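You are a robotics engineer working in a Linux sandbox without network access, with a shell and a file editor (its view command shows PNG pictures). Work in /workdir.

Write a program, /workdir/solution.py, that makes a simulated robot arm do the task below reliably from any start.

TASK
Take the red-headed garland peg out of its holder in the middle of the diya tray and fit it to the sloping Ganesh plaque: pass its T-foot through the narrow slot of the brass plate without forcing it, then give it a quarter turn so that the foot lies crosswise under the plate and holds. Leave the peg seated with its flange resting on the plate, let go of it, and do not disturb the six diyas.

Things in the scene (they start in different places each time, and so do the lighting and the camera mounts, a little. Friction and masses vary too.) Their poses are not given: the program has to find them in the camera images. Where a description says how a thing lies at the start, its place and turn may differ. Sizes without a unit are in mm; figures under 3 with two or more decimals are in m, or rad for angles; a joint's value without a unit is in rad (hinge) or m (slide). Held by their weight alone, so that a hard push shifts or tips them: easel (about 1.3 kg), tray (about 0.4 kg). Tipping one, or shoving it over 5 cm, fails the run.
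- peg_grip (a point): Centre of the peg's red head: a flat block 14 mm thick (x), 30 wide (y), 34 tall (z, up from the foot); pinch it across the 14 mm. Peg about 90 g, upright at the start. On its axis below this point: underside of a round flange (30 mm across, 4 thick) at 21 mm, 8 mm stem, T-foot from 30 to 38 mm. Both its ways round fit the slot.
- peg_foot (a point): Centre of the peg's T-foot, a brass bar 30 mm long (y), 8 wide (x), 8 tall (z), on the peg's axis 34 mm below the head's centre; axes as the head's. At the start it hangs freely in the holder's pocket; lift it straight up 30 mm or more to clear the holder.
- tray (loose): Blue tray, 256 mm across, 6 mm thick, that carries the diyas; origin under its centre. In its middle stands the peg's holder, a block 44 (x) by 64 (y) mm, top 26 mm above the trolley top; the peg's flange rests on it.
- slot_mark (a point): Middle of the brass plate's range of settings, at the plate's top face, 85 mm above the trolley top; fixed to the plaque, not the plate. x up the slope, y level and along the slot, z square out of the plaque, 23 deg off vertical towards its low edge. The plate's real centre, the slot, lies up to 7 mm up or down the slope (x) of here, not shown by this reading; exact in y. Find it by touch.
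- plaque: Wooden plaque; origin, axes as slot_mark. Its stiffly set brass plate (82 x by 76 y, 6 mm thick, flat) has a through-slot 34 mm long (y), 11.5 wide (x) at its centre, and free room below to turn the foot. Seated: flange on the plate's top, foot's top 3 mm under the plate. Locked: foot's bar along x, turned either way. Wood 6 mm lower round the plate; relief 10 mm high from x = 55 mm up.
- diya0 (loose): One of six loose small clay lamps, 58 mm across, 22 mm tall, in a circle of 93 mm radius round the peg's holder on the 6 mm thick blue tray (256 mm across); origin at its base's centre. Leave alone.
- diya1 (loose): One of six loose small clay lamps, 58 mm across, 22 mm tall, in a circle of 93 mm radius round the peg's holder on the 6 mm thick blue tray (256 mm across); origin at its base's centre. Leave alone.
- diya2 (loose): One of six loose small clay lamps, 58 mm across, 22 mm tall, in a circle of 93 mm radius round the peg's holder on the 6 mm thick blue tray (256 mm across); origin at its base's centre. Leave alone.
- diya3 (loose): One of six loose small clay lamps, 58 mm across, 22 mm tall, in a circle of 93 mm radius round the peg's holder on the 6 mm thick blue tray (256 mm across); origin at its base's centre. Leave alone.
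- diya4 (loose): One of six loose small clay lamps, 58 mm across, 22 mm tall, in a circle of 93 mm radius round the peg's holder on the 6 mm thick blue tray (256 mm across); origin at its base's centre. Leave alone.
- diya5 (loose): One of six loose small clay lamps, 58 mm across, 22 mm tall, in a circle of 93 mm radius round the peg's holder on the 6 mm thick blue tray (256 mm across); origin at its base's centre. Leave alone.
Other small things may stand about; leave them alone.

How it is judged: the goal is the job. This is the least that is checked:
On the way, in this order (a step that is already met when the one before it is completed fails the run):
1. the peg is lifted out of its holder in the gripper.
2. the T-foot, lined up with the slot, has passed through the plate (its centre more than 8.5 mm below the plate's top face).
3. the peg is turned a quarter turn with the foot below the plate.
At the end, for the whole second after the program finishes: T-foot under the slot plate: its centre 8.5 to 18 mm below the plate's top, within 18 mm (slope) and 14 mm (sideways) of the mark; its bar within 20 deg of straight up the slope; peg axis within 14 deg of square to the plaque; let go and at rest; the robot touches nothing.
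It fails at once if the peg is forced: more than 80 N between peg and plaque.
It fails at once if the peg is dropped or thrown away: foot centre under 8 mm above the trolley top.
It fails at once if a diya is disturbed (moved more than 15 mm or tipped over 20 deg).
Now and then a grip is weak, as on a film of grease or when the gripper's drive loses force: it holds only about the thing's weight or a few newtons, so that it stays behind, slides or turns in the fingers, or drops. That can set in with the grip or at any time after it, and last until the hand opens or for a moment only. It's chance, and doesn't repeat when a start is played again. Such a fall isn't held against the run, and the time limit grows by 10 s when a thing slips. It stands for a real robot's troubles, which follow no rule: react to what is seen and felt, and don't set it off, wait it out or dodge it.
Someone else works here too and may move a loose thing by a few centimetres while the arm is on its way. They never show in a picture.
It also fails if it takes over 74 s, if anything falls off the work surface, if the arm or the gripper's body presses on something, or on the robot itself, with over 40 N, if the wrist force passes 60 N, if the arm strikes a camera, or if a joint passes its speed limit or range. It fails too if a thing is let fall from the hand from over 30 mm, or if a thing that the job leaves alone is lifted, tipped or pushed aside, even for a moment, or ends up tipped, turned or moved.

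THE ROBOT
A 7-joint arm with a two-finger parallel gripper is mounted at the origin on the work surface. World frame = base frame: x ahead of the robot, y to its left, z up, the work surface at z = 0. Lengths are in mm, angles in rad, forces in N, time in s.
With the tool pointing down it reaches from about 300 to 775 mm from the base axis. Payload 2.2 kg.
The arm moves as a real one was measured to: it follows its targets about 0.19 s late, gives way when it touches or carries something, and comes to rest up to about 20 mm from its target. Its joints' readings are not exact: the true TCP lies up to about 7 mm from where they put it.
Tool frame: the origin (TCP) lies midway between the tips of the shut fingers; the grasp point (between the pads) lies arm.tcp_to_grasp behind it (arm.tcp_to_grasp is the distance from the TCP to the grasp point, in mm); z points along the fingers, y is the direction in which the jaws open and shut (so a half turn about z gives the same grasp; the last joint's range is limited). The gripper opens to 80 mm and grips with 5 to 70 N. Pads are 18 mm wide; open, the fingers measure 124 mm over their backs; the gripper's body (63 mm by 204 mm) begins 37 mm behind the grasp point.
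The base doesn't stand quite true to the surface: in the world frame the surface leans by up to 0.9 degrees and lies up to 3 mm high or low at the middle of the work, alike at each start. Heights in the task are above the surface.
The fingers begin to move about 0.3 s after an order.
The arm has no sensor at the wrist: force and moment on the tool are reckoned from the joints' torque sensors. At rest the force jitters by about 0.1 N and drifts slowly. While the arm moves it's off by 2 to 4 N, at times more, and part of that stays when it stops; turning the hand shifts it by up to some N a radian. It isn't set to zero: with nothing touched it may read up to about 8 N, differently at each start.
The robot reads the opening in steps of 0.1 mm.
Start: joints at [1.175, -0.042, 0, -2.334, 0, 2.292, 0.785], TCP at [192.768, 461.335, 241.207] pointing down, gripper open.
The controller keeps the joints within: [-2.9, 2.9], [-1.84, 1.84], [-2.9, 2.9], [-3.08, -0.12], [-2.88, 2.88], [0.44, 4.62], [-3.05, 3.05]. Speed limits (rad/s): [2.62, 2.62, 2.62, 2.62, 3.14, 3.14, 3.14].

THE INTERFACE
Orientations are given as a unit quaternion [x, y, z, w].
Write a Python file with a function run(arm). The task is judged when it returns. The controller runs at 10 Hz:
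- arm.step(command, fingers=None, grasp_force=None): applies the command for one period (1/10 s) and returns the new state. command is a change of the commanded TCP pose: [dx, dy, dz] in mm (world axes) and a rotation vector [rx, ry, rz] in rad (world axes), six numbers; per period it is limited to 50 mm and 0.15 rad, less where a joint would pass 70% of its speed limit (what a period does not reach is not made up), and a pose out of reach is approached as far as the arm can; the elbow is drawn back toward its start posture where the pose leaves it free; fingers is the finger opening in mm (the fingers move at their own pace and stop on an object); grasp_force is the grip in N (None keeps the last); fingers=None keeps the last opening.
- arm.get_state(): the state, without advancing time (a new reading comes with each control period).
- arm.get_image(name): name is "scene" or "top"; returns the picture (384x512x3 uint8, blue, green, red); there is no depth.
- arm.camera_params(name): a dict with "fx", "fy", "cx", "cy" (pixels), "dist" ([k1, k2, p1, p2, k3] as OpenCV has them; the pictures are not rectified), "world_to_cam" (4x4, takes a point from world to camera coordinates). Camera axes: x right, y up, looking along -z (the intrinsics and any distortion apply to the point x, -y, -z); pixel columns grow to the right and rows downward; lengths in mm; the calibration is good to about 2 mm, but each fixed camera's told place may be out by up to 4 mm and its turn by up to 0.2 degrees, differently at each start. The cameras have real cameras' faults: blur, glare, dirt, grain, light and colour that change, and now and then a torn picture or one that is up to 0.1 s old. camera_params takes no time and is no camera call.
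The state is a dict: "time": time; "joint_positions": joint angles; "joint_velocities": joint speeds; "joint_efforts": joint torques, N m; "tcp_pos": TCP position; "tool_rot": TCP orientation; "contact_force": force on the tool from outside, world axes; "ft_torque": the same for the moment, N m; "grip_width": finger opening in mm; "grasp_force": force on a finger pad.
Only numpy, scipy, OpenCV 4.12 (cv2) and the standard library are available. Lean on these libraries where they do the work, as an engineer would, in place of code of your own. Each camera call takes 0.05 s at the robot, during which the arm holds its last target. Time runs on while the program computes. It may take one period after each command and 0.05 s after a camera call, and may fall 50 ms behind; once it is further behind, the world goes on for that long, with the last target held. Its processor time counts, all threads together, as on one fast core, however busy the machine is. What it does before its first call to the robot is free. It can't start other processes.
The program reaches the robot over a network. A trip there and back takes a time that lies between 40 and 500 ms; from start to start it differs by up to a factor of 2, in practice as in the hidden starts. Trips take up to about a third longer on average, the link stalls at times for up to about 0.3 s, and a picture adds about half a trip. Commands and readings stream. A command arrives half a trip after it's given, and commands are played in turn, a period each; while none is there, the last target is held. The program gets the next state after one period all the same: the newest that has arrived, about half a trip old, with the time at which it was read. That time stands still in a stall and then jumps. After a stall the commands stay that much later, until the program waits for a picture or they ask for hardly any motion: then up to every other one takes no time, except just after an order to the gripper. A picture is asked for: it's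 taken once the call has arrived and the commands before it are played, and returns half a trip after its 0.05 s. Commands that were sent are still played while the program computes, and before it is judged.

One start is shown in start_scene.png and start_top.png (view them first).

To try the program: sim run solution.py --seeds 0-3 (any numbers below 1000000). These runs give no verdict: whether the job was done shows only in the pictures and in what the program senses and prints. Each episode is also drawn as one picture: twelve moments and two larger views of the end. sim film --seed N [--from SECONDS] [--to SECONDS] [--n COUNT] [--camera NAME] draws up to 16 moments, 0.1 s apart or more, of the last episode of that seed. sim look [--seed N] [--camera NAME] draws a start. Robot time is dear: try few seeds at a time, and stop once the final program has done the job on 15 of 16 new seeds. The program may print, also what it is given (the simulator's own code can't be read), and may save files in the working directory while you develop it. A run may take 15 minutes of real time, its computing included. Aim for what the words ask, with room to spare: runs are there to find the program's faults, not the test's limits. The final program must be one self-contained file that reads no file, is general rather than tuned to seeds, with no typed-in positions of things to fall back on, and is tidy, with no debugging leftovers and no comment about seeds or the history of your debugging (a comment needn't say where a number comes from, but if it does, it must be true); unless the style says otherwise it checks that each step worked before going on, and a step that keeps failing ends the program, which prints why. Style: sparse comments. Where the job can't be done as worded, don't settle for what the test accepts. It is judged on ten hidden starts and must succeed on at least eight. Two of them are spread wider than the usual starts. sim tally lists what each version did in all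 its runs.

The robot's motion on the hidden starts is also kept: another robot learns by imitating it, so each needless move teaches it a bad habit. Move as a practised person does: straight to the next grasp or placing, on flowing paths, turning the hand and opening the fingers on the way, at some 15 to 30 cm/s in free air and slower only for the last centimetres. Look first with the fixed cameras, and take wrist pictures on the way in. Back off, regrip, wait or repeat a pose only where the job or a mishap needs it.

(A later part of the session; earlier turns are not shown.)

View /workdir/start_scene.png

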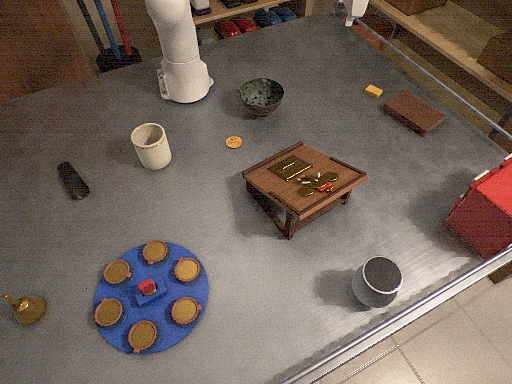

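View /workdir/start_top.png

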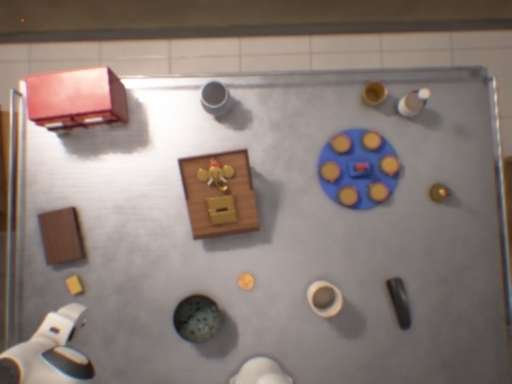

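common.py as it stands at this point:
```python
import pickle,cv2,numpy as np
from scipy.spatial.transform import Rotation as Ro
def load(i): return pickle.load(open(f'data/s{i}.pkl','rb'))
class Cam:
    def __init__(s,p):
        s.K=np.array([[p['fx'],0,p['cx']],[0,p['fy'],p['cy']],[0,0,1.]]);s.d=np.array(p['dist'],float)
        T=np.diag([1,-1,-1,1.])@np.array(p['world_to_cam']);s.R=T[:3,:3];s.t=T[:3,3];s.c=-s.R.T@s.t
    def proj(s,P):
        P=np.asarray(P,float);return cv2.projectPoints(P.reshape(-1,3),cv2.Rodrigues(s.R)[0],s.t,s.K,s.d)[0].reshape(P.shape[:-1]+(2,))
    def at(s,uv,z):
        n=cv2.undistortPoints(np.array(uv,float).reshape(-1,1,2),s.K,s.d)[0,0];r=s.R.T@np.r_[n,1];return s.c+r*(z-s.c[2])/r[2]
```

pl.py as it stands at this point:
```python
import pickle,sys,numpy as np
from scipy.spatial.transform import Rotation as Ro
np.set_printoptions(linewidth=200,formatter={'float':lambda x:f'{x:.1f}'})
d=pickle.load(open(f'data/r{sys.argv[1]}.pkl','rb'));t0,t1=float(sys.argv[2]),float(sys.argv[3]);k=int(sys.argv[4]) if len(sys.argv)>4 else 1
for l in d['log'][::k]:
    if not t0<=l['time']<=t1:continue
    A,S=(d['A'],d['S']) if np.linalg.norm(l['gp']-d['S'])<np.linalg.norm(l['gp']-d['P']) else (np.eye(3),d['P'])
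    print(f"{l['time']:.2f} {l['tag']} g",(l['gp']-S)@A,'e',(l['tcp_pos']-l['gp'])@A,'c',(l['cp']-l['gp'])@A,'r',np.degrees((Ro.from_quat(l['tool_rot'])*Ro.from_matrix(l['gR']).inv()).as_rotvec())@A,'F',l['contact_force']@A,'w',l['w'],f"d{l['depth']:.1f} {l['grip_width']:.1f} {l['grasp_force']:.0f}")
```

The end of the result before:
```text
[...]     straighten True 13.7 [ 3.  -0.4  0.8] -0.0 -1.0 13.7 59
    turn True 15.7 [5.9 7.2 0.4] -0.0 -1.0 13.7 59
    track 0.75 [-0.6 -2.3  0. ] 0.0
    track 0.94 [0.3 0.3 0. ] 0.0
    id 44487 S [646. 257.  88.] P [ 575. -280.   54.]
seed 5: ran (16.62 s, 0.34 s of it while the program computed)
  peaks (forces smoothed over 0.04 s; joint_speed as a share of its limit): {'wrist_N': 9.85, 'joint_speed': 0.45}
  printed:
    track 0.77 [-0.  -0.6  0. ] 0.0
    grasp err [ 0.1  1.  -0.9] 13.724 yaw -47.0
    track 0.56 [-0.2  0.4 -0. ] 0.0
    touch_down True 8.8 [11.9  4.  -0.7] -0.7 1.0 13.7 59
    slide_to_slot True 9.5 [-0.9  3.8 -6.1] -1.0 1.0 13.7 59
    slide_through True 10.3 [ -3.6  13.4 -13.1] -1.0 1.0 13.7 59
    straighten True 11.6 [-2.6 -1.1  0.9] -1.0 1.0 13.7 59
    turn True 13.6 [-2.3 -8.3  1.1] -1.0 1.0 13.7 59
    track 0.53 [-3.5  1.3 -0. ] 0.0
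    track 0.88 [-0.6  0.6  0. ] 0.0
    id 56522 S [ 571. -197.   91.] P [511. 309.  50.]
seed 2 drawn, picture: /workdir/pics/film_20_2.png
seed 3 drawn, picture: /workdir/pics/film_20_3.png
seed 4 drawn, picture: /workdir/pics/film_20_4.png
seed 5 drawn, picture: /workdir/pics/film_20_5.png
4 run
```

```bash
cd /workdir; cat > ends.py <<'E'
from common import *
import sys
T=[]
for k in sys.argv[1:]:
    d=pickle.load(open(f'data/r{k}.pkl','rb'));sc=[i for i in d['imgs'] if i[0]=='scene']
    car=[i for i in sc if i[4]=='lift'] or sc[-1:]
    c=[]
    for n,im,p,st,tag in(car[-1],sc[-1]):
        u=Cam(p).proj(d['S']+d['A'][:,2]*20).round()
        c.append(cv2.resize(cv2.getRectSubPix(im,(71,71),tuple(u)),(355,355),interpolation=cv2.INTER_CUBIC))
    t=np.vstack(c);cv2.putText(t,k,(5,20),0,.6,(0,255,0),2);T.append(t)
while len(T)%4:T.append(T[0]*0)
cv2.imwrite('z0.png',np.vstack([np.hstack(T[i:i+4]) for i in range(0,len(T),4)]))
E
python3 ends.py 50772 15324 44487 56522; python3 pl.py 50772 7.9 17|cut -d' ' -f1-2,7-40;  python3 pl.py 15324 8.4 11|cut -d' ' -f1-2,7-40
```

View /workdir/z0.png

```text
7.91 lift e [23.4 -45.8 -4.9] c [-5.9 4.5 -2.2] r [-0.8 2.5 -0.7] F [-0.3 -3.0 -3.6] w [47.3 -86.1 61.5] d3.0 13.7 60
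8.01 lift e [17.7 -40.8 3.0] c [-7.1 -1.9 -7.2] r [-0.1 1.5 0.3] F [1.3 -2.2 -3.0] w [35.4 -63.0 63.0] d3.0 13.7 60
8.11 lift e [8.1 -30.1 11.3] c [-2.4 -0.8 -4.7] r [0.3 1.4 0.8] F [-0.3 -1.6 -2.0] w [21.5 -40.9 62.8] d3.0 13.7 60
8.21 lift e [-1.0 -19.2 15.6] c [6.0 1.7 -0.5] r [0.3 1.5 0.8] F [-0.6 0.2 -2.4] w [10.2 -24.5 58.5] d3.0 13.7 60
8.31 lift e [-6.9 -11.0 16.5] c [5.9 2.0 -0.5] r [0.2 1.3 0.7] F [-2.1 -0.9 -3.4] w [3.6 -14.3 52.0] d3.0 13.7 60
8.40 lift e [-7.7 -5.6 16.2] c [5.9 2.2 -0.7] r [0.2 0.9 0.6] F [-1.3 -0.8 -1.5] w [2.8 -8.5 46.1] d3.0 13.7 60
8.69 lift e [-9.0 -1.0 3.0] c [7.5 -3.4 -2.6] r [0.1 0.5 0.3] F [-1.8 -1.2 -1.8] w [-10.1 -0.8 36.3] d3.0 13.7 60
8.78 lift e [-13.9 0.3 7.3] c [6.4 -3.0 -2.8] r [0.0 0.5 0.2] F [-2.1 -1.0 -2.8] w [-9.1 -1.1 34.2] d3.0 13.7 60
8.89 lift e [-13.4 -0.5 11.1] c [6.8 -2.8 -2.7] r [-0.1 0.4 0.1] F [-1.8 0.1 -2.4] w [-5.2 -2.9 32.1] d3.0 13.7 60
8.99 lift e [-10.1 -1.8 12.3] c [6.7 -0.5 -2.0] r [-0.2 0.2 0.0] F [-1.9 0.4 -0.8] w [-0.2 -4.6 28.5] d3.0 13.7 60
9.09 lift e [-6.5 -3.3 10.6] c [6.6 2.5 -1.3] r [-0.2 0.1 -0.1] F [-2.2 0.4 -0.8] w [4.1 -6.4 23.3] d3.0 13.7 60
9.18 lift e [-4.4 -3.6 8.1] c [7.4 2.9 -1.5] r [-0.3 0.1 -0.2] F [-2.0 -2.2 -1.7] w [6.5 -6.7 18.1] d3.0 13.7 60
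9.29 lift e [-3.2 -2.3 4.9] c [7.7 3.1 -2.0] r [-0.3 0.2 -0.1] F [-1.6 -1.7 -1.9] w [7.6 -5.5 12.9] d3.0 13.7 60
9.39 h_down e [-2.6 -1.1 2.8] c [8.2 3.2 -2.1] r [-0.3 0.3 -0.0] F [-2.1 -1.3 -1.3] w [8.2 -4.2 9.2] d3.0 13.7 60
9.49 h_down e [-2.0 -0.2 1.6] c [8.4 3.5 -2.1] r [-0.2 0.3 0.0] F [-1.9 -2.0 -0.6] w [8.8 -3.4 6.4] d3.0 13.7 60
9.58 h_down e [-1.5 0.2 1.3] c [8.6 3.5 -2.1] r [-0.2 0.3 0.1] F [-2.4 -1.7 -0.4] w [9.3 -2.9 4.5] d3.0 13.7 60
9.62 h_down e [-1.3 0.4 2.3] c [8.8 3.5 -2.1] r [-0.2 0.3 0.1] F [-2.2 -1.5 0.0] w [9.5 -2.7 4.0] d3.0 13.7 60
9.78 h_down e [0.1 1.0 3.5] c [8.9 3.4 -2.1] r [-0.2 0.2 0.2] F [-2.6 -1.1 1.3] w [11.0 -2.1 3.6] d3.0 13.7 60
9.89 h_down e [0.6 1.2 5.0] c [8.9 3.3 -2.1] r [-0.2 0.1 0.2] F [-3.5 -1.6 1.6] w [11.6 -1.9 3.4] d3.0 13.7 60
9.98 o_slot e [3.7 1.4 -0.1] c [-1.8 -1.7 -9.2] r [-0.2 0.1 0.3] F [-3.5 -2.1 2.5] w [11.9 -1.7 3.3] d3.1 13.7 60
10.09 o_slot e [5.3 1.4 -0.2] c [-4.6 -2.7 -10.0] r [-0.1 0.1 0.4] F [-3.0 -1.7 4.4] w [12.1 -1.7 3.2] d3.1 13.7 60
10.18 o_slot e [6.3 1.4 -0.2] c [-6.8 -2.9 -10.2] r [-0.2 0.1 0.4] F [-1.0 -1.5 5.7] w [11.7 -1.7 3.0] d2.9 13.7 60
10.29 o_slot e [7.2 1.5 -0.2] c [-6.0 -2.0 -8.9] r [-0.2 0.1 0.4] F [-0.3 -1.8 7.3] w [11.2 -1.6 2.9] d2.5 13.7 60
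10.38 o_slot e [7.9 1.6 -0.1] c [-5.7 -1.6 -8.3] r [-0.1 0.0 0.4] F [0.2 -2.2 8.9] w [10.5 -1.4 2.8] d2.5 13.7 60
10.49 o_slot e [8.5 1.9 -0.1] c [-5.3 -1.2 -7.5] r [-0.1 -0.1 0.4] F [0.0 -3.3 8.8] w [9.8 -1.1 2.7] d2.5 13.7 60
10.59 o_slot e [9.2 2.3 0.0] c [-4.8 -0.8 -6.7] r [-0.0 -0.3 0.5] F [0.9 -3.2 8.9] w [9.2 -0.7 2.8] d2.5 13.7 60
10.68 o_slot e [9.7 2.6 0.1] c [-4.2 -0.4 -5.7] r [0.0 -0.3 0.5] F [1.6 -1.7 8.3] w [8.3 -0.4 2.8] d2.5 13.7 60
10.79 o_slot e [9.6 3.2 -0.0] c [-3.5 -0.1 -4.8] r [0.0 -0.3 0.5] F [1.9 -2.2 7.7] w [6.9 0.2 2.7] d2.5 13.7 60
10.89 o_slot e [9.8 3.7 0.0] c [-2.8 -0.2 -4.0] r [0.1 -0.4 0.5] F [1.8 -2.8 6.7] w [5.6 0.7 2.7] d2.5 13.7 60
10.98 o_slot e [9.8 4.0 -0.1] c [-2.0 -0.4 -3.2] r [0.1 -0.3 0.5] F [2.3 -2.9 6.1] w [4.3 1.0 2.6] d2.5 13.7 60
11.08 o_slot e [9.9 4.3 -0.1] c [-1.4 -0.5 -2.8] r [0.1 -0.3 0.4] F [2.4 -2.1 5.6] w [2.9 1.4 2.5] d2.5 13.7 60
11.19 o_slot e [7.6 3.4 -1.7] c [-1.3 -0.7 -2.7] r [0.0 -0.0 0.4] F [0.0 -1.1 -1.9] w [-1.0 0.4 0.8] d2.5 13.7 60
11.28 hrough e [-1.1 -0.2 -1.8] c [-0.9 0.9 -5.5] r [-0.1 0.1 0.4] F [3.0 0.8 -0.1] w [-3.6 -1.4 -1.0] d2.5 13.7 60
11.39 hrough e [-1.2 0.3 -0.5] c [-2.2 -2.3 -9.3] r [-0.2 0.0 0.4] F [1.8 -0.3 -0.7] w [-3.7 -2.4 -1.5] d2.9 13.7 60
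11.49 hrough e [-1.3 1.5 -0.5] c [-4.3 -3.1 -10.6] r [-0.2 0.1 0.5] F [2.8 -0.3 -0.5] w [-3.8 -2.7 -2.0] d3.1 13.7 60
11.59 hrough e [-1.1 1.4 -1.5] c [-6.4 -3.9 -12.0] r [-0.3 0.1 0.4] F [-0.9 0.1 5.1] w [-3.6 -4.4 -3.4] d3.4 13.7 60
11.69 hrough e [-0.8 1.6 -0.4] c [-7.0 -4.0 -12.7] r [-0.3 0.1 0.4] F [-1.2 -0.5 5.6] w [-3.3 -5.7 -3.8] d3.4 13.7 60
11.79 hrough e [-1.1 2.1 -0.5] c [-7.9 -3.9 -12.5] r [-0.4 0.2 0.4] F [1.8 1.3 0.7] w [-3.6 -6.7 -4.3] d3.0 13.7 60
11.89 hrough e [-2.2 0.6 -3.4] c [-8.9 -4.1 -12.7] r [-0.6 0.4 0.5] F [3.1 1.1 -0.9] w [-4.8 -9.8 -7.6] d2.8 13.7 60
11.99 hrough e [-3.8 -1.5 -4.3] c [-6.5 -3.5 -11.9] r [-0.8 0.7 0.5] F [2.4 1.4 5.9] w [-6.6 -13.5 -11.8] d3.1 13.7 60
12.09 ighten e [0.0 -0.0 -0.1] c [0.9 -1.4 -9.1] r [-0.4 0.7 0.5] F [-0.0 -0.9 5.8] w [-6.3 -3.7 8.4] d3.0 13.7 60
12.19 ighten e [0.1 -0.6 0.0] c [3.0 -0.6 -6.9] r [0.5 0.7 0.5] F [-0.8 0.2 5.4] w [-6.2 -3.8 8.4] d3.0 13.7 60
12.29 ighten e [0.1 -1.3 -0.0] c [4.2 -0.4 -3.9] r [1.9 0.7 0.4] F [-0.6 0.1 5.0] w [-6.2 -3.8 8.4] d3.0 13.7 60
12.38 ighten e [0.1 -2.1 -0.3] c [6.6 0.1 -1.2] r [3.4 0.7 0.3] F [-1.8 0.1 8.1] w [-6.2 -3.8 8.2] d3.0 13.7 60
12.48 ighten e [0.8 -2.7 -0.6] c [6.6 0.2 -1.2] r [4.6 0.4 0.2] F [-2.6 -0.9 5.4] w [-5.5 -3.6 7.8] d3.0 13.7 60
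12.59 ighten e [1.4 -3.0 -0.9] c [6.5 0.5 -1.1] r [5.2 0.1 0.2] F [-3.2 -2.5 5.0] w [-4.7 -3.3 7.1] d3.0 13.7 60
12.69 ighten e [1.6 -3.0 -0.7] c [6.2 0.9 -1.0] r [5.6 0.0 0.2] F [-1.6 -3.1 4.0] w [-4.6 -3.0 6.6] d3.0 13.7 60
12.78 ighten e [1.2 -3.3 -0.3] c [5.4 1.2 -1.6] r [5.7 0.2 0.2] F [-0.2 -0.4 -2.5] w [-5.0 -3.1 6.5] d3.0 13.7 60
12.89 ighten e [1.2 -2.9 -0.3] c [3.7 1.2 -3.3] r [5.3 0.2 0.2] F [-0.5 -1.7 -2.4] w [-5.0 -2.8 6.3] d3.0 13.7 60
12.99 ighten e [1.1 -2.4 -0.5] c [1.2 0.9 -6.1] r [4.8 0.3 0.2] F [0.6 -1.4 -1.6] w [-5.1 -2.4 5.9] d3.0 13.7 60
13.09 ighten e [1.0 -1.7 -0.7] c [-1.4 0.2 -9.1] r [3.9 0.3 0.2] F [1.7 -2.2 -1.9] w [-5.2 -1.9 5.2] d3.0 13.7 60
13.19 ighten e [0.9 -1.0 -1.2] c [-1.9 0.2 -9.5] r [2.8 0.3 0.3] F [1.5 -2.5 -0.8] w [-5.3 -1.4 4.1] d3.0 13.7 60
13.29 ighten e [0.8 -0.3 -1.1] c [-2.2 -0.4 -10.2] r [1.7 0.2 0.3] F [1.6 -2.1 3.0] w [-5.4 -1.0 3.0] d3.4 13.7 60
13.39 ighten e [0.8 -0.1 -0.2] c [-2.2 -0.7 -10.5] r [1.1 0.2 0.3] F [1.1 -3.4 4.1] w [-5.4 -0.9 2.8] d3.5 13.7 60
13.49 ighten e [0.7 -0.1 -0.1] c [-2.4 0.3 -10.1] r [0.9 0.2 0.3] F [0.4 -3.1 5.3] w [-5.4 -0.9 2.8] d3.3 13.7 60
13.59 turn e [0.7 -0.1 -0.0] c [-1.0 1.4 -8.6] r [0.8 0.2 1.0] F [0.5 -3.3 5.1] w [-5.4 -1.0 2.7] d2.5 13.7 60
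13.69 turn e [0.8 0.0 0.0] c [-0.3 1.6 -7.8] r [0.8 0.1 3.2] F [0.9 -3.1 4.0] w [-5.4 -0.8 2.8] d2.5 13.7 60
13.79 turn e [0.9 0.1 0.1] c [-0.1 1.1 -7.9] r [0.8 0.1 6.1] F [0.8 -2.4 2.6] w [-5.2 -0.7 2.8] d2.5 13.7 60
13.89 turn e [1.1 0.3 0.1] c [-0.3 1.1 -7.9] r [0.8 0.0 9.2] F [1.0 -1.8 2.5] w [-5.0 -0.5 2.8] d2.5 13.7 60
13.99 turn e [1.4 0.5 0.0] c [-0.4 1.1 -8.0] r [0.7 -0.1 12.1] F [-0.5 -0.9 1.6] w [-4.7 -0.4 2.8] d2.5 13.7 60
14.09 turn e [1.8 0.4 0.0] c [-0.5 1.1 -8.0] r [0.5 -0.2 14.7] F [1.6 -1.0 2.2] w [-4.3 -0.5 2.7] d2.5 13.7 60
14.19 turn e [2.5 -0.0 0.0] c [-0.7 1.1 -8.1] r [0.5 -0.2 16.7] F [1.3 -1.6 2.2] w [-3.6 -0.9 2.8] d2.5 13.7 60
14.29 turn e [3.2 -0.5 0.1] c [-0.7 1.0 -8.1] r [0.5 -0.3 18.2] F [0.1 -0.4 2.0] w [-2.8 -1.4 2.8] d2.5 13.7 60
14.39 turn e [4.0 -0.9 0.1] c [-0.8 0.9 -8.1] r [0.4 -0.3 19.2] F [2.3 -0.7 2.7] w [-2.1 -1.9 2.8] d2.5 13.7 60
14.48 turn e [4.8 -1.3 0.1] c [-0.8 0.8 -8.0] r [0.4 -0.4 20.3] F [3.0 -1.6 1.1] w [-1.3 -2.2 2.9] d2.5 13.7 60
14.59 turn e [5.6 -1.8 0.1] c [-0.6 0.8 -7.9] r [0.4 -0.5 19.8] F [2.3 0.2 2.0] w [-0.4 -2.7 2.9] d2.5 13.7 60
14.69 turn e [6.3 -2.1 0.2] c [-0.2 1.0 -7.6] r [0.3 -0.6 19.4] F [1.8 -2.2 0.1] w [0.3 -3.0 2.9] d2.5 13.7 60
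14.78 turn e [6.9 -2.3 0.2] c [0.1 1.2 -7.4] r [0.3 -0.7 19.1] F [0.4 -2.0 1.5] w [1.0 -3.2 3.0] d2.5 13.7 60
14.89 turn e [7.5 -2.4 0.3] c [0.4 1.4 -7.2] r [0.3 -0.9 17.1] F [2.3 -1.7 1.0] w [1.6 -3.3 3.0] d2.5 13.7 60
14.99 turn e [7.9 -2.2 0.3] c [0.6 1.7 -7.0] r [0.2 -1.0 15.2] F [0.6 -1.6 1.8] w [2.0 -3.2 3.0] d2.5 13.7 60
15.09 turn e [8.1 -2.2 0.3] c [0.7 1.8 -6.8] r [0.2 -1.1 12.9] F [-0.7 -1.9 1.9] w [2.2 -3.1 3.0] d2.5 13.7 60
15.19 turn e [8.3 -2.0 0.3] c [0.6 2.0 -6.8] r [0.2 -1.2 10.1] F [0.2 -3.0 2.1] w [2.5 -3.0 3.0] d2.5 13.7 60
15.29 turn e [8.5 -1.8 0.3] c [1.0 1.3 -6.7] r [0.2 -1.2 6.8] F [0.7 -2.1 0.6] w [2.6 -2.7 3.1] d2.5 13.7 60
15.38 turn e [8.5 -1.6 0.3] c [1.5 2.7 -4.9] r [0.2 -1.3 4.1] F [2.1 -2.0 1.9] w [2.6 -2.6 3.1] d2.5 13.7 60
15.49 turn e [8.5 -1.6 0.3] c [2.6 3.1 -3.2] r [0.2 -1.3 2.2] F [1.4 -1.5 2.8] w [2.7 -2.6 3.1] d2.5 13.7 60
15.59 open e [8.6 -1.5 0.4] c [6.7 6.2 1.5] r [0.2 -1.3 1.3] F [-0.0 -1.9 1.9] w [2.7 -2.5 3.1] d2.5 13.7 60
15.68 open e [8.7 -1.4 0.5] c [7.0 6.3 2.0] r [0.2 -1.3 0.8] F [-0.1 -2.6 0.3] w [2.8 -2.3 3.2] d2.5 13.7 60
15.79 open e [8.7 -0.5 0.6] c [7.3 6.4 2.7] r [0.2 -1.4 0.5] F [-1.2 -2.4 -2.0] w [2.9 -1.5 3.4] d2.5 13.7 60
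15.89 open e [8.6 0.8 0.7] c [7.3 6.4 3.1] r [0.1 -1.4 0.5] F [-2.9 -1.8 -0.2] w [2.7 -0.2 3.5] d2.5 14.9 0
15.99 open e [6.4 3.3 0.2] c [6.9 6.1 2.8] r [0.1 -1.3 0.5] F [-1.6 -2.5 0.3] w [0.5 2.3 2.9] d2.5 22.9 0
16.09 open e [4.6 5.4 -5.6] c [-0.6 1.1 -0.1] r [0.1 -1.2 0.5] F [-1.9 -2.1 0.1] w [-1.3 4.4 2.3] d2.5 32.7 0
16.18 open e [3.7 5.8 -17.0] c [-3.4 -0.9 -0.7] r [0.1 -1.1 0.5] F [-1.1 -2.0 -0.5] w [-2.2 4.8 1.6] d2.5 38.8 0
16.29 open e [3.1 4.6 -34.0] c [-3.6 -1.3 -0.4] r [-0.2 -1.1 0.6] F [-0.5 -2.1 -1.8] w [-2.8 3.6 1.0] d2.5 39.9 0
16.38 open e [1.1 3.8 -49.1] c [-3.6 -1.6 -0.2] r [-0.5 -0.7 0.6] F [-2.4 -1.8 -3.5] w [-4.9 2.7 2.3] d2.5 40.0 0
16.48 open e [1.5 3.4 -53.4] c [-3.7 -1.8 -0.1] r [-0.6 -0.5 0.7] F [-1.6 -2.2 -4.0] w [-4.5 2.3 9.9] d2.5 40.0 0
16.58 open e [4.2 3.0 -47.8] c [-3.9 -2.0 0.0] r [-0.7 -0.5 0.7] F [-3.9 -0.8 -3.4] w [-1.8 1.9 24.2] d2.5 40.0 0
16.69 open e [6.1 3.7 -35.9] c [-4.1 -2.3 0.2] r [-0.6 -0.5 0.7] F [-2.4 -2.5 -3.5] w [0.1 2.6 42.4] d2.5 40.0 0
16.78 open e [6.1 4.1 -27.1] c [-4.4 -2.6 0.8] r [-0.4 -0.4 0.6] F [-2.6 -2.5 -2.8] w [0.0 3.0 55.7] d2.5 40.0 0
8.45 h_down e [0.1 0.5 5.2] c [8.5 -0.6 -0.9] r [0.2 0.2 0.5] F [-2.0 0.1 5.9] w [10.9 3.6 0.4] d3.0 13.7 59
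8.55 h_down e [0.9 0.2 6.9] c [8.5 -0.7 -0.9] r [0.2 -0.0 0.3] F [-1.9 0.4 2.1] w [11.9 3.4 0.6] d3.0 13.7 59
8.65 o_slot e [3.9 0.2 -0.2] c [-0.6 1.9 -5.2] r [0.2 -0.2 -0.0] F [-2.0 1.2 4.8] w [12.5 3.3 0.4] d2.9 13.7 59
8.75 o_slot e [5.9 -0.0 -0.0] c [-3.5 2.2 -6.0] r [0.1 -0.4 -0.3] F [-2.8 2.4 6.4] w [13.2 3.1 0.3] d2.8 13.7 59
8.84 o_slot e [6.9 0.1 0.0] c [-6.5 2.5 -6.6] r [0.0 -0.3 -0.3] F [0.3 1.4 3.6] w [12.8 3.1 0.4] d2.5 13.7 59
8.95 o_slot e [6.5 0.5 -0.0] c [-8.3 2.6 -7.1] r [-0.1 -0.2 -0.5] F [2.1 1.2 4.8] w [10.9 3.5 0.3] d2.5 13.7 59
9.05 o_slot e [5.3 1.0 -0.0] c [-8.2 2.5 -7.0] r [-0.0 -0.1 -0.7] F [2.0 0.7 4.8] w [8.2 3.9 0.3] d2.5 13.7 59
9.14 o_slot e [3.7 1.2 -0.1] c [-8.1 2.4 -6.8] r [0.0 0.0 -0.8] F [2.7 0.1 5.8] w [5.2 4.2 0.2] d2.5 13.7 59
9.24 o_slot e [2.1 1.4 -0.2] c [-8.1 2.3 -6.7] r [0.1 0.2 -0.7] F [2.1 0.0 5.6] w [2.1 4.5 -0.0] d2.5 13.7 59
9.35 o_slot e [-0.6 1.6 -1.5] c [-8.0 2.3 -6.5] r [0.1 0.6 -0.7] F [0.3 0.3 -0.6] w [-2.2 4.6 -1.5] d2.5 13.7 59
9.45 hrough e [-0.0 -0.7 -2.3] c [-7.9 2.2 -6.3] r [0.2 0.6 -0.7] F [2.4 -0.3 0.2] w [-4.0 5.5 -3.8] d2.5 13.7 59
9.55 hrough e [0.0 -1.8 -1.4] c [-8.0 2.2 -6.4] r [0.1 0.6 -0.6] F [3.6 -0.5 1.2] w [-3.9 5.9 -5.2] d2.9 13.7 59
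9.65 hrough e [-0.1 -2.5 -0.4] c [-8.5 2.2 -6.6] r [0.1 0.4 -0.6] F [3.6 -1.1 1.4] w [-4.0 6.7 -5.6] d3.2 13.7 59
9.75 hrough e [-0.1 -2.5 -0.5] c [-8.5 2.2 -6.6] r [0.1 0.3 -0.6] F [3.4 -1.5 3.5] w [-3.9 8.2 -6.1] d3.3 13.7 59
9.85 hrough e [0.0 -2.2 -0.6] c [-8.5 2.0 -6.5] r [0.1 0.3 -0.6] F [2.5 -1.0 3.9] w [-3.8 10.0 -6.8] d3.4 13.7 59
9.95 hrough e [0.0 -2.0 -0.5] c [-8.4 1.9 -6.3] r [0.1 0.3 -0.6] F [3.5 -1.2 4.5] w [-3.8 11.7 -7.2] d3.3 13.7 59
10.04 hrough e [-0.0 -2.2 -0.5] c [-8.1 1.7 -6.1] r [0.1 0.3 -0.6] F [3.8 -0.9 0.9] w [-3.8 13.0 -7.7] d3.1 13.7 59
10.15 hrough e [0.0 -1.9 -1.7] c [-8.1 1.6 -6.0] r [0.1 0.3 -0.6] F [3.9 -1.7 1.0] w [-3.8 14.9 -9.3] d3.1 13.7 59
10.24 hrough e [0.1 -1.8 -1.5] c [-8.3 1.5 -6.1] r [0.1 0.3 -0.5] F [3.7 -3.4 0.6] w [-3.7 16.4 -10.8] d3.4 13.7 59
10.35 ighten e [-0.4 0.2 -1.1] c [-8.7 1.6 -6.8] r [-0.4 0.4 -0.6] F [2.9 -3.2 0.7] w [-3.7 6.6 8.6] d3.0 13.7 59
10.45 ighten e [-0.3 0.8 -0.8] c [-3.9 2.8 -2.5] r [-1.3 0.4 -0.6] F [2.1 -1.1 0.1] w [-3.6 6.7 7.8] d3.0 13.7 59
10.55 ighten e [-0.4 2.2 -1.3] c [-2.2 3.1 -1.1] r [-2.5 0.4 -0.5] F [2.3 -1.0 0.3] w [-3.6 7.4 6.7] d3.0 13.7 59
10.64 ighten e [-0.4 5.1 -1.9] c [-1.2 2.8 -0.8] r [-3.8 0.4 -0.4] F [2.6 -1.0 0.2] w [-3.7 9.6 4.9] d3.0 13.7 59
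10.75 ighten e [-0.2 6.5 -1.4] c [1.5 2.0 -0.2] r [-4.6 0.3 -0.4] F [0.0 -1.0 9.5] w [-3.4 10.3 3.8] d3.0 13.7 59
10.85 ighten e [-0.3 6.9 -0.6] c [4.0 0.9 0.4] r [-5.0 0.2 -0.4] F [0.0 0.9 11.1] w [-3.5 10.1 3.4] d3.0 13.7 59
10.94 ighten e [-0.3 7.1 -0.5] c [4.7 -0.8 0.6] r [-5.3 0.1 -0.5] F [0.3 1.7 9.5] w [-3.5 10.0 3.0] d3.0 13.7 59
```

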